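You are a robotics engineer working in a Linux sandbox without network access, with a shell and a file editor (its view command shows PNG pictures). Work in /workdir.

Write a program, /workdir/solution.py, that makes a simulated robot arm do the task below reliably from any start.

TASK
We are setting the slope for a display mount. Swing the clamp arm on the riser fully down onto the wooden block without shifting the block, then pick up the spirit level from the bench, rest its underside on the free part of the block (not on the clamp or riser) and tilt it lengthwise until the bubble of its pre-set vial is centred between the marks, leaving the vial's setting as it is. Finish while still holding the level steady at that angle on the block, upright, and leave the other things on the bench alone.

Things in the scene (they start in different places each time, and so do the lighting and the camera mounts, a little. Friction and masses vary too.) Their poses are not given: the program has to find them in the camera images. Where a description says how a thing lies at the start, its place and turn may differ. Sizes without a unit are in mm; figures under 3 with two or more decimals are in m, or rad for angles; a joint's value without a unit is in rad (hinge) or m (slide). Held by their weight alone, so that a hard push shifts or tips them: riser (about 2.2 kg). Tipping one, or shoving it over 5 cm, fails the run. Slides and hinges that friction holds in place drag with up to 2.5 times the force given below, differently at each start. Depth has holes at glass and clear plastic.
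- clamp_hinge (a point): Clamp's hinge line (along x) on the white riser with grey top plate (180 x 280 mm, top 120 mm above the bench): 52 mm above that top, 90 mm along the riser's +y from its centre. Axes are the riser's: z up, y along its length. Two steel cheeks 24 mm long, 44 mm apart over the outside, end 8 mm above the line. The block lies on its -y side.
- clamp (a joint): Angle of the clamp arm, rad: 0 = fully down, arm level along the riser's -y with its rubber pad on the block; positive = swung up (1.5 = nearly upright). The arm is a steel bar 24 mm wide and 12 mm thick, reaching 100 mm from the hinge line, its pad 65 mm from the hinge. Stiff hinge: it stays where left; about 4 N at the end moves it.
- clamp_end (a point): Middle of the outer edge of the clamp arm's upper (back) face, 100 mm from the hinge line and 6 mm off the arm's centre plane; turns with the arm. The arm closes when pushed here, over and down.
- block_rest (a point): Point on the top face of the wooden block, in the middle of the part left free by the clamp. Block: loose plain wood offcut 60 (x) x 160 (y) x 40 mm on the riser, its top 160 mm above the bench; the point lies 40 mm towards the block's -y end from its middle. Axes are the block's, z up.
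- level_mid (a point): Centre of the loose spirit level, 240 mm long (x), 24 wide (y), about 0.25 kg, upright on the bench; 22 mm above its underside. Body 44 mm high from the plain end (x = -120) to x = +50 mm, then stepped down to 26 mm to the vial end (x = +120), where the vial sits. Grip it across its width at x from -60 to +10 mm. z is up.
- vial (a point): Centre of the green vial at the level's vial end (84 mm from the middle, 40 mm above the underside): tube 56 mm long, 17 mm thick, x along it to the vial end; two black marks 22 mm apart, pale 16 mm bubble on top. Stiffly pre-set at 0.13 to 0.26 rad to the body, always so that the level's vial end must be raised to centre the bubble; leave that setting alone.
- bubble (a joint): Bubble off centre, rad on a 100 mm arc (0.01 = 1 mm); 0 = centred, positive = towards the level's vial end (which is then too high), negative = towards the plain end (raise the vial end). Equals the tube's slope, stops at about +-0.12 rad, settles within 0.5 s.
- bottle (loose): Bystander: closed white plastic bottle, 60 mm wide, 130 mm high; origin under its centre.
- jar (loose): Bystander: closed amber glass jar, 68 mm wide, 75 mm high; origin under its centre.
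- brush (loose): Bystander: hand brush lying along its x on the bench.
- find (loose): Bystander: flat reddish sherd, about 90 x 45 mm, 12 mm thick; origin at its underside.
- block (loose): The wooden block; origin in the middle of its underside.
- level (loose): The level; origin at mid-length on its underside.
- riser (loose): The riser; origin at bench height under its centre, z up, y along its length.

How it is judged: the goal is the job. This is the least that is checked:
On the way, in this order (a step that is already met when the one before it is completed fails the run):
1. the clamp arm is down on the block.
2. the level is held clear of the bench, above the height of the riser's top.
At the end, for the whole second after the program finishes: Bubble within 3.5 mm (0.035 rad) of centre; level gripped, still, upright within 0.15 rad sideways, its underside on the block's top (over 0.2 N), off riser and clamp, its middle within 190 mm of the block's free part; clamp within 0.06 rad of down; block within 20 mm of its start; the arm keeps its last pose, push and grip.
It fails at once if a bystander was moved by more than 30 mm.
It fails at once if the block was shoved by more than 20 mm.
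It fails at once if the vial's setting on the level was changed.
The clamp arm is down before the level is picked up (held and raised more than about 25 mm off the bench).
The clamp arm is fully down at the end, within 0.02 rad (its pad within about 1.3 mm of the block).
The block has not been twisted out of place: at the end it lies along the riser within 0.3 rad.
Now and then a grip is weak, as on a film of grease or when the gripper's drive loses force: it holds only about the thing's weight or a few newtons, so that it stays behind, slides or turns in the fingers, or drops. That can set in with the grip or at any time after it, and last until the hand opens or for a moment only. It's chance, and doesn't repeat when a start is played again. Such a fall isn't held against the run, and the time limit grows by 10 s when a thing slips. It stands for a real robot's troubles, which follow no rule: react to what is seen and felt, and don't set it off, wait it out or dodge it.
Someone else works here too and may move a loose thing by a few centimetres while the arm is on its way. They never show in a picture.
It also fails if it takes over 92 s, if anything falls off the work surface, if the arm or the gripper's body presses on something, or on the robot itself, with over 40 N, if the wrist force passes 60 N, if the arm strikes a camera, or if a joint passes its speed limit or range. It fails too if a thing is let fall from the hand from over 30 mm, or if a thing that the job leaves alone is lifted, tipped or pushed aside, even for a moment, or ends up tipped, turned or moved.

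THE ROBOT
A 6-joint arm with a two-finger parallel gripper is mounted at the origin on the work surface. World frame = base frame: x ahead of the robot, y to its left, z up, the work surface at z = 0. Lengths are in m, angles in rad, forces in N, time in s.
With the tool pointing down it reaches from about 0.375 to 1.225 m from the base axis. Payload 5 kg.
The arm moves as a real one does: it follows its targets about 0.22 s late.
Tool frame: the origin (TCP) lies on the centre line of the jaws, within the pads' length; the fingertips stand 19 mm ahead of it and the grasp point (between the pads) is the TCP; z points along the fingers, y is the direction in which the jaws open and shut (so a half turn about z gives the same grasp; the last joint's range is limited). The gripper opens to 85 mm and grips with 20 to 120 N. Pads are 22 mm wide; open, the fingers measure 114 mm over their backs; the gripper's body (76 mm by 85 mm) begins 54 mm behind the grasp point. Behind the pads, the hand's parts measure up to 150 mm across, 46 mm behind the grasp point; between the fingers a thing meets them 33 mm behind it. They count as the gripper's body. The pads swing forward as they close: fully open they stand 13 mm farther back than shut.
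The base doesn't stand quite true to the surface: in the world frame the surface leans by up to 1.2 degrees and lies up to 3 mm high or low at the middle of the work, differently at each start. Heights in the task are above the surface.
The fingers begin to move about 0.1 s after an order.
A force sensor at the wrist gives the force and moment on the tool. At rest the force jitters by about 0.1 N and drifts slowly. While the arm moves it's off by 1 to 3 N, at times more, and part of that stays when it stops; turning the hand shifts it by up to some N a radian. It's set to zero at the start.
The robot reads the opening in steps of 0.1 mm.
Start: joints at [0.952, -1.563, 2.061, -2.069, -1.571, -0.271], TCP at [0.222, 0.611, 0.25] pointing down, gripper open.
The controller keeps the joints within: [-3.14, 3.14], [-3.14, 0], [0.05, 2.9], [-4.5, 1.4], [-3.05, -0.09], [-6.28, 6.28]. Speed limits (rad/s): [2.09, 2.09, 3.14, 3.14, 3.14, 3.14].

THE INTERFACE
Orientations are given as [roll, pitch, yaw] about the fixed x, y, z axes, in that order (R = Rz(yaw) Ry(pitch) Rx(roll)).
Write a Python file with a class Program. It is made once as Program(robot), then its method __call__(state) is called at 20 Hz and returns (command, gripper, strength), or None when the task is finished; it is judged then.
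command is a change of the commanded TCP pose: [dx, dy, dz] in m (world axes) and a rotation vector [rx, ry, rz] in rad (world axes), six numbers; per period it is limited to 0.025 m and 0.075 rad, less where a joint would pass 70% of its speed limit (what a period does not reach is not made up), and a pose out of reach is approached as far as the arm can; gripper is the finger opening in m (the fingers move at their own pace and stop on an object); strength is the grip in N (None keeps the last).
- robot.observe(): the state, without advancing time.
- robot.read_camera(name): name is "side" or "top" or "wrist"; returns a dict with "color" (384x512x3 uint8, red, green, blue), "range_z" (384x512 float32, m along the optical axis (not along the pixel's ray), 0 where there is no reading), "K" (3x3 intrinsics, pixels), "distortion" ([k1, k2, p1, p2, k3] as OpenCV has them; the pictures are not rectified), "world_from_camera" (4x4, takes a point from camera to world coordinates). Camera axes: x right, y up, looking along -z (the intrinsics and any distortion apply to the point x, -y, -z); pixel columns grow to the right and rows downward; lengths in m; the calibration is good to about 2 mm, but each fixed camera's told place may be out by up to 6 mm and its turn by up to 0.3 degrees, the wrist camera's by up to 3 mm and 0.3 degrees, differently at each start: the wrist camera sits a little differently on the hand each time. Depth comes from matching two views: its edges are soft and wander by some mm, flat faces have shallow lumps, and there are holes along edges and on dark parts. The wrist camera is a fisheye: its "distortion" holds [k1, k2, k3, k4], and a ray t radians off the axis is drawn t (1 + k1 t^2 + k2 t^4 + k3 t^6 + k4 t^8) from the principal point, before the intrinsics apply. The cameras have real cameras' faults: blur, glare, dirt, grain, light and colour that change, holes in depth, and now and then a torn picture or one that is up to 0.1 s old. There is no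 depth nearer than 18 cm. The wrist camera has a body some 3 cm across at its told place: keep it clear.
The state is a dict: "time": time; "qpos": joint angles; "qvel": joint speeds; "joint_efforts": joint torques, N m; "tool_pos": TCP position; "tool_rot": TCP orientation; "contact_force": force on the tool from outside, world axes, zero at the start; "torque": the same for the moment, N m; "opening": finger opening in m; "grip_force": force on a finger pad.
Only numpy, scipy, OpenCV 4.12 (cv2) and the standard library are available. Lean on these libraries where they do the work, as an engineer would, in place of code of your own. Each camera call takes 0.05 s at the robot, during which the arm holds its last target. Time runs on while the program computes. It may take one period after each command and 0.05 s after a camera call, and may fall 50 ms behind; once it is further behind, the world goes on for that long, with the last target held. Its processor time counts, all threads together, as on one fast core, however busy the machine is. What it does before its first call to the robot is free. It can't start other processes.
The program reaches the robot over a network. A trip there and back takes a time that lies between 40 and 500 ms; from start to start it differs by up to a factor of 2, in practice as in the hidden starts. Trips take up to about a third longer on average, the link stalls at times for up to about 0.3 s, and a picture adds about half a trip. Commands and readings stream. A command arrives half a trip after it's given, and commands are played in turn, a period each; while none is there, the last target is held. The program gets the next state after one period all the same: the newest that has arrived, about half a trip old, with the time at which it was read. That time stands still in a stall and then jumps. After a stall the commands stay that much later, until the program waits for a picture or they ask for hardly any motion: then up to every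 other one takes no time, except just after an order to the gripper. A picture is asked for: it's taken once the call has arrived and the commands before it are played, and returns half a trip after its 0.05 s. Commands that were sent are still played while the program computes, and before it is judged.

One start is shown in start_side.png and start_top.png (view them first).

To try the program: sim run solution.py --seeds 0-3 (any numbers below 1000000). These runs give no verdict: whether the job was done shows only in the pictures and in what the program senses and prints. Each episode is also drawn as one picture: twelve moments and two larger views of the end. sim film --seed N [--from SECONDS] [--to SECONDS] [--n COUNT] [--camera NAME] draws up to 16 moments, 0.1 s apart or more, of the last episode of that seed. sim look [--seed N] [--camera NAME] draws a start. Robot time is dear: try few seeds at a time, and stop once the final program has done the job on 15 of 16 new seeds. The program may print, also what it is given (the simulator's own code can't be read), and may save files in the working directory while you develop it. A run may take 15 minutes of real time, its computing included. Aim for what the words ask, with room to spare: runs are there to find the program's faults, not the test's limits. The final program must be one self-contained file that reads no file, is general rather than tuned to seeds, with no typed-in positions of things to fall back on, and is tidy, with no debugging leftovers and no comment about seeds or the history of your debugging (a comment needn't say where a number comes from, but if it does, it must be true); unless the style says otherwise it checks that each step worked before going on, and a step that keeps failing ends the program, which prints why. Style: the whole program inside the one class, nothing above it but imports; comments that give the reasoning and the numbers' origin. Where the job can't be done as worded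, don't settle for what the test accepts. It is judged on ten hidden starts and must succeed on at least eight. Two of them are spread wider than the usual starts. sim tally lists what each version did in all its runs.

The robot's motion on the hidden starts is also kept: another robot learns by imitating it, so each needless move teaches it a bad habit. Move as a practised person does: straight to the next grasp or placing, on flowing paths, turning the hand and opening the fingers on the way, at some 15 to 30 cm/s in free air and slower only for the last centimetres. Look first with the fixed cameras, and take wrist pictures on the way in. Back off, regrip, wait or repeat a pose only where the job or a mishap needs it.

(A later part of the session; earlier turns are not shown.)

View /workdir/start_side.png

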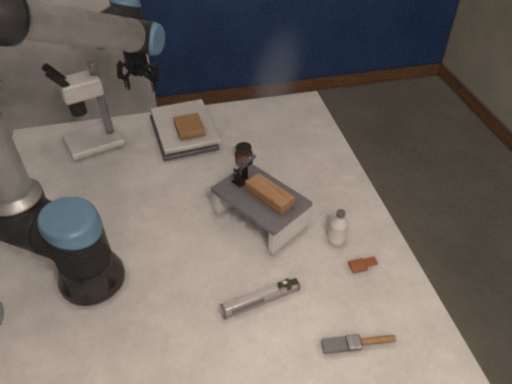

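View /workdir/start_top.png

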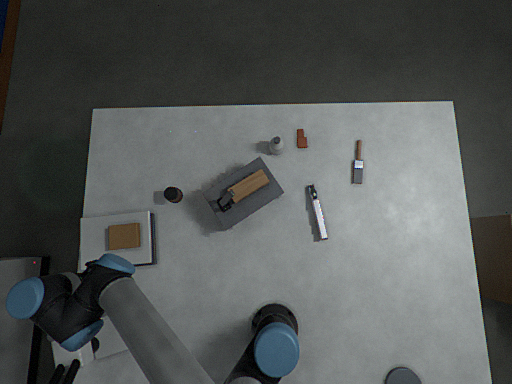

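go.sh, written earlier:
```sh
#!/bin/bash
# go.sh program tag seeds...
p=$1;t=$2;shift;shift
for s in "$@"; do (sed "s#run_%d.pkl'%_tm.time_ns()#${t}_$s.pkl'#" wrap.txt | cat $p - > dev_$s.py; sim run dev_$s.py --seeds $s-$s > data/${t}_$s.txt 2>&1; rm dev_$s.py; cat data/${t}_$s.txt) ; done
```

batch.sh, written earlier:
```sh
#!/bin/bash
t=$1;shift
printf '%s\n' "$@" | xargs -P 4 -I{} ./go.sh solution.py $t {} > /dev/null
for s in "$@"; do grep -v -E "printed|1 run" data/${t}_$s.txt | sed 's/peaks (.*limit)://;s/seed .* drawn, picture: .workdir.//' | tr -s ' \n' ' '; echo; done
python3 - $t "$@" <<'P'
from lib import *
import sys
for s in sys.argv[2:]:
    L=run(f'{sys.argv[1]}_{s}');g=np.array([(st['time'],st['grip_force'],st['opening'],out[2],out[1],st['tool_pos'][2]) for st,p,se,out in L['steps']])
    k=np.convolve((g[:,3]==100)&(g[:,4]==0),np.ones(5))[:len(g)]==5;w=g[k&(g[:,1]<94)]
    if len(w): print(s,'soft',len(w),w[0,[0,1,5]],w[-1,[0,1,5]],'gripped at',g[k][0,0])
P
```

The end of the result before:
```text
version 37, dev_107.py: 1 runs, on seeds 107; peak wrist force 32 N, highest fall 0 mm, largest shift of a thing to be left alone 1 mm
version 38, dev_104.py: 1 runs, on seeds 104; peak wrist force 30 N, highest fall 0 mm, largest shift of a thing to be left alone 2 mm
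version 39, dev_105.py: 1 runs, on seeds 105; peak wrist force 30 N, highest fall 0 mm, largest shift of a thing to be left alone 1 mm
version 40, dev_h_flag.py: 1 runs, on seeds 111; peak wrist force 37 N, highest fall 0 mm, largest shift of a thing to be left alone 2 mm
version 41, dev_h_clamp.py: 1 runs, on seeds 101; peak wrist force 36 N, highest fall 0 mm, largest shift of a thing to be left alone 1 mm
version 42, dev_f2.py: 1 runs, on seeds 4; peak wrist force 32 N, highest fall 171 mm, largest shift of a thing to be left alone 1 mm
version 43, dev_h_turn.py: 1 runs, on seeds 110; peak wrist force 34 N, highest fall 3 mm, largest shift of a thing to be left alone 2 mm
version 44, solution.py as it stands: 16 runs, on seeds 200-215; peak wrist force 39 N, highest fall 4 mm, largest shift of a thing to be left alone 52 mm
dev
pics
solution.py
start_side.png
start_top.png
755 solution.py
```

```bash
cd /workdir; mv dev/* . ; ls; sim tally; cat solution.py
```

```bash
cd /workdir; ls pics | tail -60; cat go.sh batch.sh wrap.txt lib.py; ls data | wc -l
```

```text
batch.sh
cap.py
chk.py
data
dev
ex1.py
fault.txt
go.sh
gof.sh
goh.sh
h_clamp.txt
h_flag.txt
h_turn.txt
lib.py
old1.py
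per.py
pics
plot.py
sc.py
solution.py
st.py
start_side.png
start_top.png
tv.py
tw.py
tx.py
v.py
v2.py
v3.py
vv.py
wrap.txt
versions 1-32: 43 runs
version 33, dev_109.py: 1 runs, on seeds 109; peak wrist force 32 N, highest fall 0 mm, largest shift of a thing to be left alone 1 mm
version 34, dev_110.py: 1 runs, on seeds 110; peak wrist force 36 N, highest fall 0 mm, largest shift of a thing to be left alone 2 mm
version 35, dev_111.py: 1 runs, on seeds 111; peak wrist force 37 N, highest fall 0 mm, largest shift of a thing to be left alone 2 mm
version 36, dev_109.py: 1 runs, on seeds 109; peak wrist force 31 N, highest fall 0 mm, largest shift of a thing to be left alone 1 mm
version 37, dev_107.py: 1 runs, on seeds 107; peak wrist force 32 N, highest fall 0 mm, largest shift of a thing to be left alone 1 mm
version 38, dev_104.py: 1 runs, on seeds 104; peak wrist force 30 N, highest fall 0 mm, largest shift of a thing to be left alone 2 mm
version 39, dev_105.py: 1 runs, on seeds 105; peak wrist force 30 N, highest fall 0 mm, largest shift of a thing to be left alone 1 mm
version 40, dev_h_flag.py: 1 runs, on seeds 111; peak wrist force 37 N, highest fall 0 mm, largest shift of a thing to be left alone 2 mm
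version 41, dev_h_clamp.py: 1 runs, on seeds 101; peak wrist force 36 N, highest fall 0 mm, largest shift of a thing to be left alone 1 mm
version 42, dev_f2.py: 1 runs, on seeds 4; peak wrist force 32 N, highest fall 171 mm, largest shift of a thing to be left alone 1 mm
version 43, dev_h_turn.py: 1 runs, on seeds 110; peak wrist force 34 N, highest fall 3 mm, largest shift of a thing to be left alone 2 mm
version 44, solution.py as it stands: 16 runs, on seeds 200-215; peak wrist force 39 N, highest fall 4 mm, largest shift of a thing to be left alone 52 mm
from collections import deque
from types import SimpleNamespace

import cv2
import numpy as np
from scipy import ndimage, optimize
from scipy.interpolate import BSpline
from scipy.spatial.transform import Rotation
from scipy.special import expit


class Program:
    """Close the clamp, pick up the level, rest its plain end on the block and centre the bubble.

    The job is one generator that yields a hand pose per period. A pose is
    [x, y, z, yaw, tilt, roll] in the bench frame (z = height above the leaning surface), with the
    fingers pointing down at tilt 0; tilt raises the hand's +x side, which carries the camera.
    Things that lie flat are "frames" [x, y, yaw].
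    """

    class Stop(Exception):
        """The job cannot go on."""

    class Mishap(Exception):
        """A step went wrong and can be tried again."""

    PERIOD = 0.05

    # Sizes from the task.
    RISER_HALF, RISER_TOP = np.array([0.090, 0.140]), 0.120
    BLOCK_HALF, BLOCK_TOP, REST_Y = np.array([0.030, 0.080]), 0.160, -0.040
    HINGE_Y, HINGE_Z, BAR_HALF = 0.090, 0.172, 0.006
    LEVEL_HALF, LEVEL_TOP, STEP_X = np.array([0.120, 0.012]), 0.044, 0.050
    VIAL_X, VIAL_Z, VIAL_RADIUS, VIAL_SLOPE = 0.084, 0.040, 0.008, 0.195  # slope: mid of its range
    FINGERTIP = 0.019

    # The level is held at its middle, where it about balances and the camera hangs over the vial,
    # with the fingertips 6 mm off the bench.
    GRIP_Z = 0.025
    GRIP, LIGHT_GRIP = 100.0, 20.0
    OPEN = 0.060  # 18 mm of play on each side, yet narrow enough between neighbours
    LOOK_Z = 0.100  # as late a look as still gives depth, which needs 18 cm to the camera
    CRUISE_Z = 0.250  # the level's underside then passes 45 mm over the closed clamp
    FIRST_TILT = 0.15  # for any setting of 0.13 to 0.26 the bubble is then off its stops
    REST_FORCE = 4.0  # well above the sensor's drift, and far too little to shift the block

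    def __init__(self, robot):
        self.robot = robot
        self.rays = {}  # each camera's ray per pixel
        self.lean, self.origin = Rotation.identity(), np.zeros(3)  # the bench frame in the world
        # What is sensed, and whether it is newer than the last reading.
        self.state, self.fresh, self.upward_forces = None, True, deque(maxlen=5)
        # What is ordered: the pose, the same in the world frame, and the fingers.
        self.pose, self.sent, self.speed = None, None, 0.0
        self.opening, self.strength = 0.085, 40.0
        # The scene: frames, and the clamp's angle.
        self.riser = self.riser_from_top = self.block = self.level = self.clamp = None
        # The grip: the camera and the vial's tube in the hand, and whether it has ever given.
        self.mount, self.tube, self.softened = None, None, False
        # The force readings with an empty hand and with the level hanging free.
        self.unladen = self.free = 0.0
        # The level on the block: where its end rests, its tilt, and the correction in height.
        self.rest, self.tilt, self.gap = None, 0.0, 0.0
        self.job = self.run()

    def __call__(self, state):
        self.sense(state)
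        if self.sent is None:
            self.sent = np.array(state["tool_pos"]), Rotation.from_euler("xyz", state["tool_rot"])
        try:
            pose = np.array(next(self.job), float)
        except StopIteration:
            return None
        except self.Stop as reason:
            print("Stopped:", reason)
            return None
        self.speed = np.linalg.norm(pose[:3] - self.pose[:3]) / self.PERIOD
        self.pose = pose
        place = self.lean.apply(pose[:3]) + self.origin
        turn = self.lean * Rotation.from_euler("xyz", [np.pi + pose[5], -pose[4], pose[3]])
        step = place - self.sent[0]
        step /= max(1.0, np.linalg.norm(step) / 0.02)  # what the robot clipped would be lost
        command = np.r_[step, (turn * self.sent[1].inv()).as_rotvec()]
        self.sent = self.sent[0] + step, turn
        return command, self.opening, self.strength

    # ------------------------------------------------------------------ the job

    def run(self):
        self.survey()
        yield from self.close_clamp()
        get_ready = self.reach_level
        for _ in range(6):
            try:
                yield from get_ready()
                yield from self.grip_level()
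                yield from self.carry_level()
                yield from self.centre_bubble()
                return
            except self.Mishap as mishap:
                self.report(mishap)
                get_ready = self.put_back if self.holding() else self.search_level
        raise self.Stop("the level could not be brought to rest on the block in six tries")

    def survey(self):
        """Find the bench's lean and the things on it with the fixed cameras."""
        side = self.scan("side")
        self.set_bench(side.plane[:2], np.zeros(2))
        for _ in range(4):
            top = self.scan("top")
            self.riser = self.find_riser(top)
            if self.riser is None:
                continue
            self.block, self.level = self.find_block(top), self.find_level(top)
            if self.level is None:
                self.level = self.find_level(side)
            if self.block is not None and self.level is not None:
                break
        else:
            raise self.Stop("the riser, the block and the level were not all found")
        self.riser_from_top = self.riser
        self.clamp = self.clamp_angle(top, np.pi / 2)
        # The top view gives what is left of the side view's lean; half of that is their mean.
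        # For height the base is the better witness: 3 mm at the work, against 6 mm and more.
        self.set_bench(side.plane[:2] + top.plane[:2] / 2, (self.riser[:2] + self.level[:2]) / 2)

    def on_clamp(self, angle, radius):
        """The pose that puts the shut fingertips' leading edge on the clamp arm's back."""
        y = self.HINGE_Y - radius * np.cos(angle) + self.BAR_HALF * np.sin(angle)
        z = self.HINGE_Z + radius * np.sin(angle) + self.BAR_HALF * np.cos(angle)
        finger = 0.0075  # about one fingertip's thickness
        return self.hand_over(self.riser, 0, y + finger, z + self.FINGERTIP)

    def before_clamp(self):
        """The pose behind and above the clamp from which the wrist camera sees the riser."""
        return self.hand_over(self.riser, -0.02, self.HINGE_Y + 0.05, 0.335)

    def close_clamp(self):
        """Push the arm over and down with the shut fingers, until it is felt to stop."""
        self.opening = 0.0
        for attempt in range(3):
            look = self.before_clamp()
            via = self.pose.copy() if attempt else 0.6 * self.pose + 0.4 * look
            via[2] = look[2] + 0.015
            yield from self.path([via, look], 0.30, end=0.08)
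            self.refine_riser()
            free = self.steady_force()
            # The arc starts 2 cm behind the arm and ends 4 mm short of down. It spirals inwards,
            # so that the fingers' friction holds the riser down instead of tipping it.
            arc = [self.on_clamp(angle, radius) for angle, radius in
                   zip(np.linspace(self.clamp + 0.25, 0.05, 9), np.linspace(0.092, 0.080, 9))]
            down = self.on_clamp(0.0, 0.080)[2]
            try:
                yield from self.follow(self.path(arc, [0.18] + [0.11] * 8, end=0.01))
                yield from self.catch_up()
                # The stiffest hinge takes 13 N at this radius, so 19 N is the pad on the block.
                # Fingers that missed the arm would find the block only 18 mm further down.
                stopped = yield from self.press(free + 19.0, down - 0.008)
                if stopped and self.height() < down + 0.008:
                    self.raise_bench(self.height() - down)  # a touch is truer than any picture
                    return
                self.report("the clamp arm did not stop where the block is")
            except self.Mishap as mishap:
                self.report(mishap)
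        raise self.Stop("the clamp arm was not felt to come down on the block in three tries")

    def refine_riser(self):
        """Improve on the fixed cameras, which may be a centimetre out, from close by."""
        view = self.scan("wrist")
        riser = self.find_riser(view, self.riser)
        if riser is not None:
            self.move_riser(riser)
            self.clamp = self.clamp_angle(view, self.clamp)
            # The camera's height and the base's are each good to 3 mm: meet half way.
            self.raise_bench(np.clip(view.plane @ [*riser[:2], 1] / 2, -0.003, 0.003))

    def over_level(self, height):
        return self.hand_over(self.level, 0, 0, height)

    def arch(self, goal):
        """Way points up, over everything on the bench, and down to the goal."""
        if np.hypot(*(goal - self.pose)[:2]) < 0.04 and abs(goal[3] - self.pose[3]) < 0.3:
            return [goal]
        up, over = self.pose.copy(), goal.copy()
        up[2], over[2] = max(up[2], self.CRUISE_Z), max(over[2], self.CRUISE_Z)
        # A way point half way up keeps the path upright until it is clear of the neighbours.
        rise = [(self.pose + up) / 2] if self.pose[2] < self.BLOCK_TOP else []
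        sink = [(over + goal) / 2] if goal[2] < self.LOOK_Z else []
        return [*rise, up, over, *sink, goal]

    def reach_level(self):
        """Bring the open fingers around the level, with a last look in case it was moved."""
        for _ in range(3):
            path = self.path(self.arch(self.over_level(self.LOOK_Z)), 0.30, end=0.08)
            yield from path[:8]  # the fingers open only once they are off the clamp
            self.opening = self.OPEN
            yield from self.follow(path[8:])
            expected = self.level
            self.spot_level()
            # The descent can take up a shift of some centimetres; more needs a new approach.
            if np.hypot(*(self.level - expected)[:2]) < 0.045:
                beside = abs(self.to_local(self.riser, self.level)) - self.RISER_HALF
                if np.linalg.norm(beside.clip(0)) < 0.055:  # less than half the hand's width
                    raise self.Stop("the level lies too close to the riser for the hand")
                way = [self.over_level(0.085), self.over_level(self.GRIP_Z)]
                yield from self.follow(self.path(way, 0.15))
                return
        raise self.Mishap("the level was never where it was last seen")

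    def grip_level(self):
        """Shut the fingers, and note how the vial lies in the hand."""
        yield from self.wait(0.1)  # the fingers answer 0.1 s sooner than the arm arrives
        # The pads swing forward as they shut and would slam the level on the bench: touch it
        # lightly first, then squeeze.
        self.opening, self.strength, self.tube = 0.0, self.LIGHT_GRIP, None
        self.unladen = self.steady_force()
        yield self.pose
        self.recheck_riser()  # while the fingers close
        yield from self.wait(1.0, until=self.holding)
        if not self.holding():
            raise self.Mishap("the fingers did not shut on the level's width")
        self.strength, self.softened = self.GRIP, False
        yield from self.wait(0.1)
        for _ in range(3):
            view = self.picture("wrist")
            # The arm is at rest, so this picture tells where the camera sits on the hand.
            hand = (self.lean.inv() * Rotation.from_euler("xyz", self.state["tool_rot"])).inv()
            self.mount = hand.apply(view.eye - self.place()), hand.as_matrix() @ view.axes
            # From here the green measures 44 to 48 mm. Flat on the bench the bubble must lie at
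            # its stop, which proves the reading.
            tube, bubble = self.read_vial(view, (0.041, 0.052))
            if bubble is not None and abs(bubble + 0.12) < 0.025:
                break
        else:
            raise self.Mishap("the vial cannot be read")
        self.tube = tube
        yield from self.wait(0.6, until=self.firm)
        if not self.firm():
            raise self.Mishap("the grip is weak")

    def recheck_riser(self):
        """Follow the riser if the top camera sees it further off than its 3 mm of scatter."""
        riser = self.find_riser(self.scan("top"), self.riser_from_top)
        if riser is not None and np.hypot(*(riser - self.riser_from_top)[:2]) > 0.012:
            self.move_riser(self.riser + riser - self.riser_from_top)
            self.riser_from_top = riser

    def move_riser(self, riser):
        """Take a new frame for the riser; the block goes with it."""
        self.block = np.r_[self.from_local(riser, *self.to_local(self.riser, self.block)),
                           self.block[2] + riser[2] - self.riser[2]]
        self.riser = riser

    def on_block(self, tilt, gap):
        """The pose that holds the plain end's lower edge a gap above the block's free part."""
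        reach = self.LEVEL_HALF[0] - self.tube.centre
        out = reach * np.cos(tilt) - self.GRIP_Z * np.sin(tilt)
< truncated lines 302-537 >
...(frame[2])
        return (points[..., :2] - frame[:2]) @ np.array([[c, -s], [s, c]])

    @staticmethod
    def from_local(frame, x, y):
        c, s = np.cos(frame[2]), np.sin(frame[2])
        return np.array([frame[0] + c * x - s * y, frame[1] + s * x + c * y])

    def picture(self, name):
        """A picture with the camera's place and its OpenCV axes in the bench frame."""
        shot = self.robot.read_camera(name)
        self.sense(self.robot.observe())
        pose, back = shot["world_from_camera"], self.lean.inv()
        return SimpleNamespace(
            fisheye=name == "wrist", color=shot["color"], depth=shot["range_z"], K=shot["K"],
            lens=np.array(shot["distortion"], float), eye=back.apply(pose[:3, 3] - self.origin),
            axes=back.as_matrix() @ pose[:3, :3] * [1, -1, -1])

    def scan(self, name):
        """A picture with its points, levelled on the bench as this picture sees it.

        The levelling takes out the camera's errors in height and tilt.
        """
        view = self.picture(name)
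        if name not in self.rays:
            rows, columns = np.indices(view.depth.shape, float)
            pixels = np.dstack([columns, rows]).reshape(-1, 1, 2)
            flat = (cv2.fisheye if view.fisheye else cv2).undistortPoints(pixels, view.K, view.lens)
            self.rays[name] = np.c_[flat[:, 0], np.ones(len(flat))]
        known = np.flatnonzero(view.depth)
        points = self.rays[name][known] * view.depth.ravel()[known, None] @ view.axes.T + view.eye
        x, y, z = points.T
        # Only what is ahead of the base and within reach, from the bench to the clamp's top.
        points = points[(x > 0.15) & (x * x + y * y < 1.1 ** 2) & (z > -0.05) & (z < 0.3)]
        few = points[::1 + len(points) // 4000]
        terms, miss = np.c_[few[:, :2], np.ones(len(few))], few[:, 2]
        for band in (0.03, 0.015, 0.008, 0.008):
            near = abs(miss) < band
            view.plane = np.linalg.lstsq(terms[near], few[near, 2], rcond=None)[0]
            miss = few[:, 2] - terms @ view.plane
        points[:, 2] -= points[:, :2] @ view.plane[:2] + view.plane[2]
        view.eye[2] -= view.eye[:2] @ view.plane[:2] + view.plane[2]
        view.axes[2] -= view.plane[:2] @ view.axes[:2]
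        view.points = points
        return view

    @staticmethod
    def colours(view, places):
        """Paleness (red and blue) and green at a grid of places."""
        local = ((places - view.eye) @ np.linalg.inv(view.axes).T).reshape(-1, 1, 3)
        if view.fisheye:
            flat = local[..., :2] / np.maximum(local[..., 2:], 1e-3)
            pixels = cv2.fisheye.distortPoints(flat, view.K, view.lens)
        else:
            pixels = cv2.projectPoints(local, np.zeros(3), np.zeros(3), view.K, view.lens)[0]
        pixels = pixels.reshape(*places.shape[:2], 2).astype(np.float32)
        patch = cv2.remap(view.color, pixels, None, cv2.INTER_LINEAR,
                          borderMode=cv2.BORDER_REPLICATE)
        # The added 20 keeps the grain of dark parts from swamping ratios.
        red, green, blue = (patch.astype(np.float32) + 20).transpose(2, 0, 1)
        return np.sqrt(red * blue), green

    @staticmethod
    def section(view, points, height, slack):
        """Where each ray crosses a height, and whether it ends there (+1) or goes on (-1)."""
        along = np.minimum(1, (view.eye[2] - height) / (view.eye[2] - points[:, 2]))
        xy = view.eye[:2] + (points[:, :2] - view.eye[:2]) * along[:, None]
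        return xy, np.where(points[:, 2] > height - slack, 1.0, -1.0)

    def cover(self, frame, xy, half):
        """1 inside a rectangle and 0 outside, with edges as soft as those of the depth."""
        return expit((half - abs(self.to_local(frame, xy))) / 0.003).prod(axis=-1)

    def find_rectangle(self, xy, solid, half, yaws, cell, least):
        """The frame of a solid rectangle with a free rim, or None if none scores the least.

        A perfect one scores 1. In real depth the riser scores 0.7 to 0.9, the block 0.6 to 0.7 and
        the level 0.7 to 0.85. A matched filter finds the place and a least-squares fit refines it.
        """
        if len(xy) < 100:
            return None
        corner = xy.min(axis=0)
        index = ((xy - corner) / cell).astype(int)
        shape = index.max(axis=0) + 1
        votes = np.bincount(np.ravel_multi_index(index.T, shape), solid, shape.prod())
        votes = np.sign(votes).reshape(shape).astype(np.float32)
        rim = 0.02
        size = int((np.hypot(*half) + rim) / cell)
        grid = (np.indices((2 * size + 1,) * 2).transpose(1, 2, 0) - size) * cell
        frame = None
        for yaw in yaws:
            outside = (abs(self.to_local([0, 0, yaw], grid)) - half).max(axis=-1)
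            inner, outer = outside < 0, (outside >= 0) & (outside < rim)
            kernel = (inner / inner.sum() - outer / outer.sum()).astype(np.float32) / 2
            scores = cv2.filter2D(votes, -1, kernel, borderType=cv2.BORDER_CONSTANT)
            _, score, _, (j, i) = cv2.minMaxLoc(scores)
            if score > least:
                least, frame = score, np.r_[corner + (np.array([i, j]) + 0.5) * cell, yaw]
        if frame is None:
            return None
        edge = np.flatnonzero(abs((abs(self.to_local(frame, xy)) - half).max(axis=1)) < rim)
        edge = edge[::1 + len(edge) // 2500]
        xy, solid = xy[edge], solid[edge]
        return optimize.least_squares(lambda f: 2 * self.cover(f, xy, half) - 1 - solid, frame,
                                      x_scale=[0.01, 0.01, 0.1], ftol=1e-3, max_nfev=12).x

    def find_riser(self, view, near=None):
        """The riser's top plate, anywhere or near a known frame."""
        points, yaws = view.points, np.arange(0, np.pi, 0.1)
        if near is not None:
            points = points[(abs(self.to_local(near, points)) < self.RISER_HALF + 0.12).all(axis=1)]
            yaws = near[2] + np.linspace(-0.3, 0.3, 7)
        riser = self.find_rectangle(*self.section(view, points, self.RISER_TOP, 0.02),
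                                    self.RISER_HALF, yaws, 0.01, 0.55)
        if riser is not None and near is None:  # the clamp stands on the +y half
            local = self.to_local(riser, points)
            tall = (points[:, 2] > self.HINGE_Z) & (abs(local) < self.RISER_HALF).all(axis=1)
            if local[tall, 1].sum() < 0:
                riser[2] -= np.pi
        return riser

    def clamp_angle(self, view, otherwise):
        """The arm's angle from its back. Stray depth lies below it, hence the upper quartile."""
        x, y = self.to_local(self.riser, view.points).T
        out, up = self.HINGE_Y - y, view.points[:, 2] - self.HINGE_Z
        radius = np.hypot(out, up)
        arm = (abs(x) < 0.02) & (up > 0) & (radius > 0.045) & (radius < 0.11)
        if arm.sum() < 20:
            return otherwise
        return np.percentile(np.arctan2(up[arm], out[arm]) - self.BAR_HALF / radius[arm], 75)

    def find_block(self, view):
        """The block, from the part of it that the clamp does not blur."""
        local = self.to_local(self.riser, view.points)
        points = view.points[(abs(local) < self.RISER_HALF).all(axis=1) & (local[:, 1] < 0.02)
                             & (view.points[:, 2] < self.HINGE_Z)]
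        return self.find_rectangle(*self.section(view, points, self.BLOCK_TOP, 0.017),
                                   self.BLOCK_HALF, self.riser[2] + np.linspace(-0.2, 0.2, 5),
                                   0.005, 0.45)

    def find_level(self, view):
        """The level in a fixed view: a ridge of its size, darker at the vial's end."""
        beside = abs(self.to_local(self.riser, view.points)) > self.RISER_HALF + 0.01
        points = view.points[beside.any(axis=1) & (view.points[:, 2] < self.LEVEL_TOP + 0.02)]
        level = self.find_rectangle(*self.section(view, points, self.LEVEL_TOP, self.LEVEL_TOP / 2),
                                    self.LEVEL_HALF, np.arange(0, np.pi, 0.1), 0.007, 0.55)
        if level is not None:
            x, y = np.meshgrid(self.VIAL_X + np.linspace(-0.025, 0.025, 20),
                               np.linspace(-self.VIAL_RADIUS, self.VIAL_RADIUS, 5))
            z = np.full_like(x, self.LEVEL_TOP)
            ends = [np.dstack([*self.from_local(level, end * x, y), z]) for end in (1, -1)]
            ahead, behind = (np.percentile(self.colours(view, end)[0], 30) for end in ends)
            if ahead > behind:
                level[2] -= np.pi
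        return level

    def find_vial(self, view):
        """The vial's place on the bench, within 7 cm of where it is expected, or None.

        A smudge on the lens can wash out the green, so the pattern is mainly one of shade: a dark
        bar on a lighter ground, with the pale bubble at its stop 12 mm towards the plain end.
        """
        cell = 0.001
        y, x = np.meshgrid(np.arange(-90, 91) * cell, self.VIAL_X + np.arange(-110, 111) * cell)
        places = np.dstack([*self.from_local(self.level, x, y),
                            np.full_like(x, self.VIAL_Z + 0.75 * self.VIAL_RADIUS)])
        pale, green = self.colours(view, places)
        y, x = np.meshgrid(np.arange(-18, 19), np.arange(-40, 41))
        pattern = np.where((abs(x) < 32) & (abs(y) < 11), 0.0, 0.6).astype(np.float32)
        pattern[np.hypot((x + 12) / 7, y / 5) < 1] = 1.5
        scores = cv2.matchTemplate(np.log(pale * pale / green),
                                   cv2.GaussianBlur(pattern, (0, 0), 1.5), cv2.TM_CCOEFF_NORMED)
        _, score, _, (j, i) = cv2.minMaxLoc(scores)
        return places[i + 40, j + 18, :2] if score > 0.55 else None  # the vial scores about 0.8

    def spot_level(self):
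        """Update the level's frame from the wrist: its place by the vial, its yaw by the body."""
        for _ in range(3):
            view = self.scan("wrist")
            vial = self.find_vial(view)
            if vial is not None:
                break
        else:
            under = (abs(self.to_local(self.level, view.points)) < self.LEVEL_HALF).all(axis=1)
            heights = view.points[under, 2]
            if np.sum(abs(heights - 2 * self.LEVEL_HALF[1]) < 0.006) > 0.5 * len(heights):
                raise self.Stop("the level lies on its side, and this program cannot stand it up")
            raise self.Mishap("the wrist camera does not find the vial")
        half = np.array([(self.LEVEL_HALF[0] + self.STEP_X) / 2, self.LEVEL_HALF[1]])

        def body(yaw):
            return np.r_[self.from_local([*vial, yaw], self.STEP_X - half[0] - self.VIAL_X, 0), yaw]

        near = (abs(self.to_local(body(self.level[2]), view.points)) < [0.12, 0.09]).all(axis=1)
        points = view.points[near & (view.points[:, 2] < self.LEVEL_TOP + 0.015)]
        xy, solid = self.section(view, points, self.LEVEL_TOP, 0.011)
        yaws = self.level[2] + np.linspace(-0.3, 0.3, 41)
        scores = [self.cover(body(yaw), xy, half) @ solid for yaw in yaws]
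        # The body scores some 500 pixels; if glare has left few with depth, keep the known yaw.
        yaw = yaws[np.argmax(scores)] if max(scores) > 100 else self.level[2]
        self.level = np.r_[self.from_local([*vial, yaw], -self.VIAL_X, 0), yaw]

    @staticmethod
    def outline(image):
        """An image's slopes, under a root so that no single bright edge outweighs a whole shape."""
        slopes = np.dstack([ndimage.gaussian_filter(image, 2, order) for order in ((1, 0), (0, 1))])
        return slopes / np.sqrt(np.linalg.norm(slopes, axis=2, keepdims=True) + 1e-6)

    def read_vial(self, view, lengths, tube=None):
        """The gripped vial's tube (measured, unless given) and its bubble in rad (None if unseen).

        The picture is resampled along the top of the tube. The marks are too thin to show in every
        light, but they lie evenly between the end caps, so the green's middle stands in for theirs.
        """
        view.eye, view.axes = self.mount
        cell = 0.0004
        x = np.arange(-125, 126) * cell
        across, along = np.meshgrid(np.arange(-50, 51) * cell, x)
        c, s = np.cos(self.VIAL_SLOPE), np.sin(self.VIAL_SLOPE)
        pale, green = self.colours(view, np.dstack([
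            self.VIAL_X + along * c + self.VIAL_RADIUS * s, across,
            self.GRIP_Z - self.VIAL_Z + along * s - self.VIAL_RADIUS * c]))
        # The fingers centre the tube to within 4 mm. Under the root, neither a tinted bright bench
        # nor the dark end caps pass for green.
        hue = np.sqrt(green) - np.sqrt(pale)
        axis = 40 + ndimage.uniform_filter1d(hue.mean(axis=0), 35)[40:-40].argmax()

        if tube is None:  # its ends are the best rise and fall of green a tube's length apart
            profile = hue[:, axis - 12:axis + 13].mean(axis=1)
            slope = ndimage.gaussian_filter1d(profile, 2.5, order=1)
            scores, apart = np.outer(slope.clip(0), (-slope).clip(0)), x - x[:, None]
            scores[(apart < lengths[0]) | (apart > lengths[1])] = -1
            rise, fall = np.unravel_index(scores.argmax(), scores.shape)
            tube = SimpleNamespace(centre=(x[rise] + x[fall]) / 2, length=x[fall] - x[rise])

        # In pictures the bubble is an oval 0.31 of the green's length long and 0.23 wide. With
        # half the green's excess taken off, the black marks look much like the tube around them.
        oval = np.hypot(along[100:151, 30:71] / 0.155, across[100:151, 30:71] / 0.115) < tube.length
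        white = (1.5 * pale - 0.5 * green)[:, axis - 25:axis + 26]
        scores = cv2.matchTemplate(self.outline(white), self.outline(oval.astype(np.float32)),
                                   cv2.TM_CCORR_NORMED).max(axis=1)
        offsets = x[25:-25] - tube.centre
        scores[abs(offsets) > 0.32 * tube.length] = 0
        if scores.max() < 0.5:  # a bubble scores 0.6 to 0.9
            return tube, None
        # Measured by tilting from stop to stop: the green is 0.475 rad of the bubble's travel long.
        return tube, offsets[scores.argmax()] / tube.length * 0.475

    def read_bubble(self):
        """The bubble's offset in rad, from a picture that shows the level still as gripped."""
        gripped = self.tube
        for _ in range(3):
            view = self.picture("wrist")
            self.check_hand(laden=True)
            tube, bubble = self.read_vial(view, (0.8 * gripped.length, 1.2 * gripped.length))
            # Light changes the tube's length by up to 4%; 8% is 8 mm nearer or further.
            if (abs(tube.length / gripped.length - 1) > 0.08
                    or abs(tube.centre - gripped.centre) > 0.003):
                # If the grip has never given, the fault is in the picture.
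                bubble = None if self.softened else self.read_vial(view, None, gripped)[1]
            if bubble is not None:
                return bubble
        raise self.Mishap("the level has slipped in the fingers, or its bubble cannot be seen")
```

```text
film_19_6.png
film_20_4.png
film_21_7.png
film_22_10.png
film_23_5.png
film_24_11.png
film_25_8.png
film_26_9.png
film_27_6.png
film_28_7.png
film_29_5.png
film_30_3.png
film_31_4.png
film_32_4.png
film_33_5.png
film_34_3.png
film_35_102.png
film_36_100.png
film_37_103.png
film_38_101.png
film_39_104.png
film_40_105.png
film_41_106.png
film_42_107.png
film_43_108.png
film_44_109.png
film_45_110.png
film_46_111.png
film_47_105.png
film_48_109.png
film_49_107.png
film_50_104.png
film_51_4.png
film_52_101.png
film_53_111.png
film_54_110.png
film_61_204.png
film_61_205.png
film_61_206.png
film_61_207.png
film_62_200.png
film_62_201.png
film_62_202.png
film_62_203.png
film_68_212.png
film_68_213.png
film_68_214.png
film_68_215.png
film_70_208.png
film_70_209.png
film_70_210.png
film_70_211.png
look_1.png
look_2.png
look_3.png
look_4.png
part_0_109.png
v.png
v1.png
w.png
#!/bin/bash
# go.sh program tag seeds...
p=$1;t=$2;shift;shift
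for s in "$@"; do (sed "s#run_%d.pkl'%_tm.time_ns()#${t}_$s.pkl'#" wrap.txt | cat $p - > dev_$s.py; sim run dev_$s.py --seeds $s-$s > data/${t}_$s.txt 2>&1; rm dev_$s.py; cat data/${t}_$s.txt) ; done
#!/bin/bash
t=$1;shift
printf '%s\n' "$@" | xargs -P 4 -I{} ./go.sh solution.py $t {} > /dev/null
for s in "$@"; do grep -v -E "printed|1 run" data/${t}_$s.txt | sed 's/peaks (.*limit)://;s/seed .* drawn, picture: .workdir.//' | tr -s ' \n' ' '; echo; done
python3 - $t "$@" <<'P'
from lib import *
import sys
for s in sys.argv[2:]:
    L=run(f'{sys.argv[1]}_{s}');g=np.array([(st['time'],st['grip_force'],st['opening'],out[2],out[1],st['tool_pos'][2]) for st,p,se,out in L['steps']])
    k=np.convolve((g[:,3]==100)&(g[:,4]==0),np.ones(5))[:len(g)]==5;w=g[k&(g[:,1]<94)]
    if len(w): print(s,'soft',len(w),w[0,[0,1,5]],w[-1,[0,1,5]],'gripped at',g[k][0,0])
P

import pickle as _pk, time as _tm, traceback as _tb
_Base=Program
class _R:
    def __init__(s,r,log): s.r=r;s.log=log
    def observe(s): return s.r.observe()
    def read_camera(s,n):
        c=s.r.read_camera(n);st=s.r.observe();s.log['pics'].append((n,dict(c),st));return c
class Program(_Base):
    def __init__(s,robot):
        s._log={'pics':[],'steps':[]};_Base.__init__(s,_R(robot,s._log))
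    def __call__(s,st):
        try: out=_Base.__call__(s,st)
        except Exception: print(_tb.format_exc());out=None
        if out is None:
            s._log['attrs']={k:v for k,v in s.__dict__.items() if isinstance(v,(np.ndarray,float,int,Rotation))}
            _pk.dump(s._log,open('/workdir/data/run_%d.pkl'%_tm.time_ns(),'wb'))
        else: s._log['steps'].append((st,np.array(s.pose),np.array(s.sent[0]),out))
        return out
import pickle,numpy as np,cv2
np.set_printoptions(precision=4,suppress=True,linewidth=160)
def load(s): return pickle.load(open(f'/workdir/data/s{s}.pkl','rb'))
def rays(c):
    u,v=np.meshgrid(np.arange(512.),np.arange(384.))
    K=c['K'];D=np.array(c['distortion'])
    if len(D)==4:
        x=(u-K[0,2])/K[0,0];y=(v-K[1,2])/K[1,1];r=np.hypot(x,y)
        t=np.linspace(0,2.0,2000);rd=t*(1+D[0]*t**2+D[1]*t**4+D[2]*t**6+D[3]*t**8)
        th=np.interp(r,rd,t);s=np.tan(np.minimum(th,1.5))/np.maximum(r,1e-9)
        x=x*s;y=y*s
    else:
        p=cv2.undistortPoints(np.stack([u,v],-1).reshape(-1,1,2),K,D).reshape(384,512,2);x=p[...,0];y=p[...,1]
    return np.stack([x,-y,-np.ones_like(x)],-1)
def cloud(c):
    T=c['world_from_camera'];P=rays(c)*c['range_z'][...,None]
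    return P@T[:3,:3].T+T[:3,3], c['range_z']>0
def hm(h,ok,lo,hi):
    im=cv2.applyColorMap(np.clip((h-lo)/(hi-lo)*255,0,255).astype(np.uint8),cv2.COLORMAP_TURBO);im[~ok]=0;return im
from scipy.spatial.transform import Rotation
def run(t): return pickle.load(open(f'/workdir/data/{t}.pkl','rb'))
def grid(ims,n):
    ims=list(ims)
    while len(ims)%n: ims.append(np.zeros_like(ims[0]))
    return np.vstack([np.hstack(ims[i:i+n]) for i in range(0,len(ims),n)])
def label(im,t):
    im=np.ascontiguousarray(im);cv2.putText(im,t,(3,14),0,.45,(0,0,0),3);cv2.putText(im,t,(3,14),0,.45,(0,255,255),1);return im
92
```

```bash
cd /workdir; sed -n 255,500p solution.py
```

```bash
cd /workdir; sim --help; sim tally --help; cat data/final_*.txt; python3 -c "
import cv2
print(cv2.imread('pics/film_62_200.png').shape)"
```

View /workdir/pics/film_62_200.png

```text
        """The pose that holds the plain end's lower edge a gap above the block's free part."""
        reach = self.LEVEL_HALF[0] - self.tube.centre
        out = reach * np.cos(tilt) - self.GRIP_Z * np.sin(tilt)
        up = reach * np.sin(tilt) + self.GRIP_Z * np.cos(tilt)
        return np.r_[self.from_local(self.rest, out, 0), self.BLOCK_TOP + up + gap,
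                     self.rest[2], tilt, 0]

    def carry_level(self):
        """Carry the level, tilting it on the way, until its plain end rests on the block."""
        # The level may point up to 100 degrees either way from the block's free end without
        # coming near the clamp. Take the least turn that keeps the hand well within reach.
        spot = self.from_local(self.block, 0, self.REST_Y)
        yaws = self.near_yaw(self.block[2] - np.pi / 2 + np.linspace(-1.75, 1.75, 71))
        radii = np.hypot(*self.from_local([*spot, yaws], self.LEVEL_HALF[0], 0))
        self.rest = np.r_[spot, yaws[np.argmin(abs(yaws - self.pose[3]) + 10 * (radii < 0.43))]]

        path = self.path(self.arch(self.on_block(self.FIRST_TILT, 0.004)), 0.25, end=0.005)
        lifted = np.argmax(path[:, 2] > self.GRIP_Z + 0.08)
        sinking = np.flatnonzero(path[:, 2] > path[-1, 2] + 0.03)[-1]
        for pose in self.follow(path[:lifted], laden=True):
            if not self.firm():
                raise self.Mishap("the grip weakened on lifting")
            yield pose
        yield from self.follow(path[lifted:sinking], laden=True)
        if self.softened:
            self.read_bubble()  # raises if the level has slipped, before it can strike the block
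        yield from self.follow(path[sinking:], laden=True)
        yield from self.catch_up()
        self.free = self.steady_force()
        if self.free > self.unladen + 4.0:  # the level's weight should make it 2.5 N less
            raise self.Mishap("the level met something too early")
        self.tilt, self.gap = self.FIRST_TILT, 0.0
        yield from self.touch_block()

    def touch_block(self):
        """Lower until the block bears on the level. In a weak grip it turns and never does."""
        contact = self.on_block(self.tilt, 0.0)[2]
        if not (yield from self.press(self.free + 2.5, contact + self.gap - 0.008, laden=True)):
            raise self.Mishap("the level does not bear on the block")
        self.gap = self.height() - contact - 0.0005  # at about 5 N/mm, near the resting force
        yield from self.lean_on_block([self.tilt] * 6)

    def lean_on_block(self, tilts):
        """Turn about the resting edge while the height keeps the push on the block light."""
        for self.tilt in tilts:
            self.check_hand(laden=True)
            excess = self.upward_forces[-1] - self.free - self.REST_FORCE
            # 0.2 mm/s per N at 5 N/mm settles in a second, safely slower than the arm's lag.
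            self.gap += 0.0002 * np.clip(excess, -10, 10) * self.PERIOD
            yield self.on_block(self.tilt, self.gap)

    def centre_bubble(self):
        """Tilt by the bubble's offset until it is centred and the level bears firmly."""
        for attempt in range(8):
            bubble = self.read_bubble()
            push = min(self.steady_force(), self.upward_forces[-1]) - self.free
            # Aim for 1 mm of the 3.5 allowed; settle for 1.5 if the readings keep scattering.
            centred = abs(bubble) < (0.010 if attempt < 3 else 0.015)
            if push < 1.5:
                yield from self.touch_block()
            elif centred and 0.7 < push / self.REST_FORCE < 2:
                print(f"Done: bubble {100 * bubble:+.1f} mm, {push:.1f} N on the block")
                return
            elif not 0.05 < self.tilt - bubble < 0.35:
                raise self.Mishap("the bubble asks for a tilt that no setting explains")
            else:
                phase = np.linspace(0, np.pi, 5 + int(abs(bubble) / 0.01))
                tilts = self.tilt - bubble * (1 - np.cos(phase)) / 2
                # Then 0.7 s at that tilt, for the arm's lag and the bubble's settling.
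                yield from self.lean_on_block(np.r_[tilts, np.full(14, tilts[-1])])
        raise self.Mishap("the bubble does not settle between the marks")

    # ------------------------------------------------------------------ mishaps

    def put_back(self):
        """Stand the level where it came from and open the fingers around it, for a new grip."""
        if self.pose[2] > self.GRIP_Z + 0.002:
            # The vial's size tells how far it has moved from its 0.1 m below the camera. If the
            # level has turned, an end has gone 120/84 times as far. If it is not to be seen,
            # allow for a turn until the level meets the palm.
            tube, bubble = self.read_vial(self.picture("wrist"), (0.034, 0.070))
            sag = 0.05 if bubble is None else 1.45 * 0.1 * abs(self.tube.length / tube.length - 1)
            way = self.arch(self.over_level(min(self.pose[2], self.GRIP_Z + sag + 0.005)))
            yield from self.follow(self.path(way, 0.20, end=0.005), laden=True)
            yield from self.catch_up()
            free = min(self.steady_force(), self.unladen)
            if (yield from self.press(free + 3.0, self.GRIP_Z, laden=True)):
                # If one end met the bench early, let the bench turn the level nearly flat.
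                yield from self.press(free + 22.0, self.GRIP_Z + 0.012, laden=True)
        self.opening = self.OPEN
        yield from self.wait(1.0, until=lambda: self.state["opening"] > 0.8 * self.OPEN)
        vial = self.find_vial(self.picture("wrist"))
        if vial is None:
            raise self.Mishap("the level is not between the fingers after setting it down")
        self.level = np.r_[self.from_local([*vial, self.level[2]], -self.VIAL_X, 0), self.level[2]]
        yield from self.follow(self.path([self.over_level(self.GRIP_Z)], 0.10))

    def search_level(self):
        """Find a level that has left the hand or was missed, and reach for it again."""
        self.opening = self.OPEN
        yield from self.wait(0.3)  # it must come to rest
        if np.hypot(*self.pose[:2] - self.level[:2]) < 0.03:
            try:
                return (yield from self.reach_level())  # most likely it just stayed behind
            except self.Mishap as mishap:
                self.report(mishap)
        for names in (("top", "side"), ("top", "side", "top")):
            for name in names:
                level = self.find_level(self.scan(name))
                if level is not None:
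                    self.level = level
                    return (yield from self.reach_level())
            if self.pose[2] < self.before_clamp()[2]:  # the arm may be hiding it
                yield from self.path(self.arch(self.before_clamp()), 0.30)
        raise self.Stop("the level has fallen and is not standing upright on the bench")

    def report(self, mishap):
        print(f"At {self.state['time']:.1f} s: {mishap}")

    # ------------------------------------------------------------------ feeling and moving

    def sense(self, state):
        self.fresh = self.state is None or state["time"] > self.state["time"]
        self.state = state
        self.upward_forces.append(self.lean.inv().apply(state["contact_force"])[2])

    def steady_force(self):
        return np.median(self.upward_forces)

    def place(self):
        return self.lean.inv().apply(self.state["tool_pos"] - self.origin)

    def height(self):
        return self.place()[2]

    def holding(self):
        return self.opening == 0 and abs(self.state["opening"] - 2 * self.LEVEL_HALF[1]) < 0.005

    def firm(self):
        """A sound grip reads within 3% of the order; grease or a failing drive lowers it."""
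        return self.state["grip_force"] > 0.9 * self.GRIP

    def check_hand(self, laden):
        if self.upward_forces[-1] > 40.0:
            self.pose = np.r_[self.place() + [0, 0, 0.003], self.pose[3:]]
            self.speed = 0.0
            raise self.Mishap("the hand ran into something")
        if laden:
            self.softened |= not self.firm()
            if not self.holding():
                raise self.Mishap("the level left the fingers")

    def set_bench(self, slope, middle):
        """Lean the bench frame by the slopes along x and y, about a point at the base's height."""
        self.lean = Rotation.from_rotvec([slope[1], -slope[0], 0])
        self.origin = np.r_[middle, 0] - self.lean.apply(np.r_[middle, 0])
        back = self.lean.inv()
        roll, pitch, yaw = (back * self.sent[1]).as_euler("xyz")
        self.pose = np.r_[back.apply(self.sent[0] - self.origin), yaw, -pitch,
                          roll % (2 * np.pi) - np.pi]

    def raise_bench(self, rise):
        self.origin = self.origin + self.lean.apply([0, 0, rise])
        self.pose[2] -= rise

    def near_yaw(self, yaw):
        """The same heading by the least turn that leaves the last joint 1 rad for the base's."""
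        yaw = self.pose[3] + (yaw - self.pose[3] + np.pi) % (2 * np.pi) - np.pi
        return np.where(abs(yaw) > 5.2, yaw - np.sign(yaw) * 2 * np.pi, yaw)

    def hand_over(self, frame, x, y, z):
        return np.r_[self.from_local(frame, x, y), z, self.near_yaw(frame[2]), 0, 0]

    def path(self, way, cruise, end=0.0):
        """One pose per period along a spline that rounds the way points and ends at the last.

        cruise is the speed, for the whole path or for each way point; end is the speed on arrival.
        """
        points = np.array([self.pose, *way])
        degree = min(2, len(way))
        knots = np.r_[[0] * degree, np.linspace(0, 1, len(points) - degree + 1), [1] * degree]
        phase = np.linspace(0, 1, 200)
        curve = BSpline(knots, points, degree)(phase)
        radii = np.hypot(curve[:, 0], curve[:, 1])
        nearest = min(0.41, radii[0], radii[-1])  # the arm reaches no nearer than 0.375
        curve[:, :2] *= np.maximum(1, nearest / radii)[:, None]

        cruise = np.broadcast_to(cruise, len(way))
        limit = BSpline(knots, [cruise[0], *cruise], degree)(phase)
        # Turning counts as distance where it takes longer; 1.3 rad/s is within a period's limit.
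        steps = np.diff(curve, axis=0)
        lengths = np.maximum(np.linalg.norm(steps[:, :3], axis=1),
                             np.linalg.norm(steps[:, 3:], axis=1) * limit[1:] / 1.3) + 1e-9
        gone = np.r_[0, np.cumsum(lengths)]
        limit[[0, -1]] = min(self.speed, limit[0]), end
        pace = np.sqrt(limit ** 2 + 2 * 0.6 * abs(gone - gone[:, None])).min(axis=1)  # 0.6 m/s^2
        times = np.r_[0, np.cumsum(2 * lengths / (pace[1:] + pace[:-1]))]
        ticks = np.linspace(0, times[-1], int(times[-1] / self.PERIOD) + 2)[1:]
        return np.column_stack([np.interp(ticks, times, column) for column in curve.T])

    def follow(self, path, laden=False):
        for pose in path:
            self.check_hand(laden)
            yield pose

    def wait(self, seconds, until=lambda: False):
        for _ in range(round(seconds / self.PERIOD)):
            if until():
                return
            yield self.pose

    def catch_up(self):
        """Let the lagging arm cover its last millimetres, so that the force reads true."""
        yield from self.wait(1.0, lambda: np.linalg.norm(self.place() - self.pose[:3]) < 0.004)

    def press(self, force, lowest, laden=False):
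        """Creep down until the force is felt (True) or the hand is at its lowest (False).

        Contacts are as stiff as 15 N/mm and are felt 0.3 s late. So the target moves at 6 mm/s,
        stays within 3 mm of the hand, and halts while the link stalls.
        """
        for _ in range(300):
            if self.upward_forces[-1] > force:
                self.pose[2] = self.height()  # take back what is still under way
                return True
            self.check_hand(laden)
            if self.height() < lowest:
                break
            pose = self.pose.copy()
            if self.fresh:
                pose[2] = np.clip(self.height() - 0.003, pose[2] - 0.006 * self.PERIOD, pose[2])
            yield pose
        return False

    # ------------------------------------------------------------------ seeing

    @staticmethod
    def to_local(frame, points):
        c, s = np.cos(frame[2]), np.sin(frame[2])
        return (points[..., :2] - frame[:2]) @ np.array([[c, -s], [s, c]])

    @staticmethod
    def from_local(frame, x, y):
        c, s = np.cos(frame[2]), np.sin(frame[2])
        return np.array([frame[0] + c * x - s * y, frame[1] + s * x + c * y])
```

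```text
usage: sim [-h] {run,look,film,tally} ...

positional arguments:
  {run,look,film,tally}

options:
  -h, --help            show this help message and exit
usage: sim tally [-h] [program]

positional arguments:
  program

options:
  -h, --help  show this help message and exit
seed 200: ran (16.6 s, 0.12 s of it while the program computed)
  peaks (forces smoothed over 0.04 s; joint_speed as a share of its limit): {'wrist_N': 32.72, 'joint_speed': 0.4}
  printed:
    Done: bubble +0.2 mm, 4.8 N on the block
seed 201: ran (17.14 s, 0.12 s of it while the program computed)
  peaks (forces smoothed over 0.04 s; joint_speed as a share of its limit): {'wrist_N': 31.3, 'joint_speed': 0.48}
  printed:
    Done: bubble +0.2 mm, 3.7 N on the block
seed 202: ran (17.72 s, 0.15 s of it while the program computed)
  peaks (forces smoothed over 0.04 s; joint_speed as a share of its limit): {'wrist_N': 36.3, 'joint_speed': 0.31}
  printed:
    Done: bubble -0.2 mm, 4.1 N on the block
seed 203: ran (17.0 s, 0.17 s of it while the program computed)
  peaks (forces smoothed over 0.04 s; joint_speed as a share of its limit): {'wrist_N': 35.38, 'joint_speed': 0.26}; upsets: ['level was moved 23 mm at 8.0 s']
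  printed:
    Done: bubble +0.2 mm, 3.8 N on the block
seed 200 drawn, picture: /workdir/pics/film_62_200.png
seed 201 drawn, picture: /workdir/pics/film_62_201.png
seed 202 drawn, picture: /workdir/pics/film_62_202.png
seed 203 drawn, picture: /workdir/pics/film_62_203.png
4 run
seed 204: ran (16.02 s, 0.13 s of it while the program computed)
  peaks (forces smoothed over 0.04 s; joint_speed as a share of its limit): {'wrist_N': 33.4, 'joint_speed': 0.52}
  printed:
    Done: bubble +0.2 mm, 3.9 N on the block
seed 205: ran (18.12 s, 0.14 s of it while the program computed)
  peaks (forces smoothed over 0.04 s; joint_speed as a share of its limit): {'wrist_N': 30.7, 'joint_speed': 0.52}; upsets: ['level was moved 21 mm at 8.3 s']
  printed:
    Done: bubble -0.4 mm, 4.0 N on the block
seed 206: ran (15.26 s, 0.18 s of it while the program computed)
  peaks (forces smoothed over 0.04 s; joint_speed as a share of its limit): {'wrist_N': 31.14, 'joint_speed': 0.28}; upsets: ['level was moved 22 mm at 8.1 s']
  printed:
    Done: bubble +0.6 mm, 4.6 N on the block
seed 207: ran (17.87 s, 0.17 s of it while the program computed)
  peaks (forces smoothed over 0.04 s; joint_speed as a share of its limit): {'wrist_N': 35.7, 'joint_speed': 0.27}; upsets: ['level was moved 16 mm at 7.6 s']
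  printed:
    Done: bubble -0.4 mm, 4.4 N on the block
seed 204 drawn, picture: /workdir/pics/film_61_204.png
seed 205 drawn, picture: /workdir/pics/film_61_205.png
seed 206 drawn, picture: /workdir/pics/film_61_206.png
seed 207 drawn, picture: /workdir/pics/film_61_207.png
4 run
seed 208: ran (18.32 s, 0.19 s of it while the program computed)
  peaks (forces smoothed over 0.04 s; joint_speed as a share of its limit): {'wrist_N': 32.86, 'joint_speed': 0.56}
  printed:
    Done: bubble -0.0 mm, 3.9 N on the block
seed 209: ran (16.04 s, 0.12 s of it while the program computed)
  peaks (forces smoothed over 0.04 s; joint_speed as a share of its limit): {'wrist_N': 33.83, 'joint_speed': 0.56}
  printed:
    Done: bubble -0.2 mm, 4.0 N on the block
seed 210: ran (17.12 s, 0.22 s of it while the program computed)
  peaks (forces smoothed over 0.04 s; joint_speed as a share of its limit): {'wrist_N': 34.97, 'joint_speed': 0.52}; upsets: ['level was moved 23 mm at 8.0 s']
  printed:
    Done: bubble +0.2 mm, 3.6 N on the block
seed 211: ran (18.31 s, 0.21 s of it while the program computed)
  peaks (forces smoothed over 0.04 s; joint_speed as a share of its limit): {'wrist_N': 39.1, 'joint_speed': 0.5}; upsets: ['level was moved 22 mm at 8.9 s']
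  printed:
    Done: bubble -0.2 mm, 4.4 N on the block
seed 208 drawn, picture: /workdir/pics/film_70_208.png
seed 209 drawn, picture: /workdir/pics/film_70_209.png
seed 210 drawn, picture: /workdir/pics/film_70_210.png
seed 211 drawn, picture: /workdir/pics/film_70_211.png
4 run
seed 212: ran (16.44 s, 0.2 s of it while the program computed)
  peaks (forces smoothed over 0.04 s; joint_speed as a share of its limit): {'wrist_N': 34.66, 'joint_speed': 0.57}
  printed:
    Done: bubble -0.2 mm, 4.3 N on the block
seed 213: ran (16.73 s, 0.14 s of it while the program computed)
  peaks (forces smoothed over 0.04 s; joint_speed as a share of its limit): {'wrist_N': 37.72, 'joint_speed': 0.34}
  printed:
    Done: bubble -0.2 mm, 4.0 N on the block
seed 214: ran (17.26 s, 0.18 s of it while the program computed)
  peaks (forces smoothed over 0.04 s; joint_speed as a share of its limit): {'wrist_N': 34.58, 'joint_speed': 0.32}; upsets: ['level was moved 24 mm at 7.7 s']
  printed:
    Done: bubble +0.2 mm, 4.4 N on the block
seed 215: ran (17.15 s, 0.16 s of it while the program computed)
  peaks (forces smoothed over 0.04 s; joint_speed as a share of its limit): {'wrist_N': 33.12, 'joint_speed': 0.28}; upsets: ['level was moved 25 mm at 7.3 s']
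  printed:
    Done: bubble +0.2 mm, 4.7 N on the block
seed 212 drawn, picture: /workdir/pics/film_68_212.png
seed 213 drawn, picture: /workdir/pics/film_68_213.png
seed 214 drawn, picture: /workdir/pics/film_68_214.png
seed 215 drawn, picture: /workdir/pics/film_68_215.png
4 run
(1125, 1200, 3)
```

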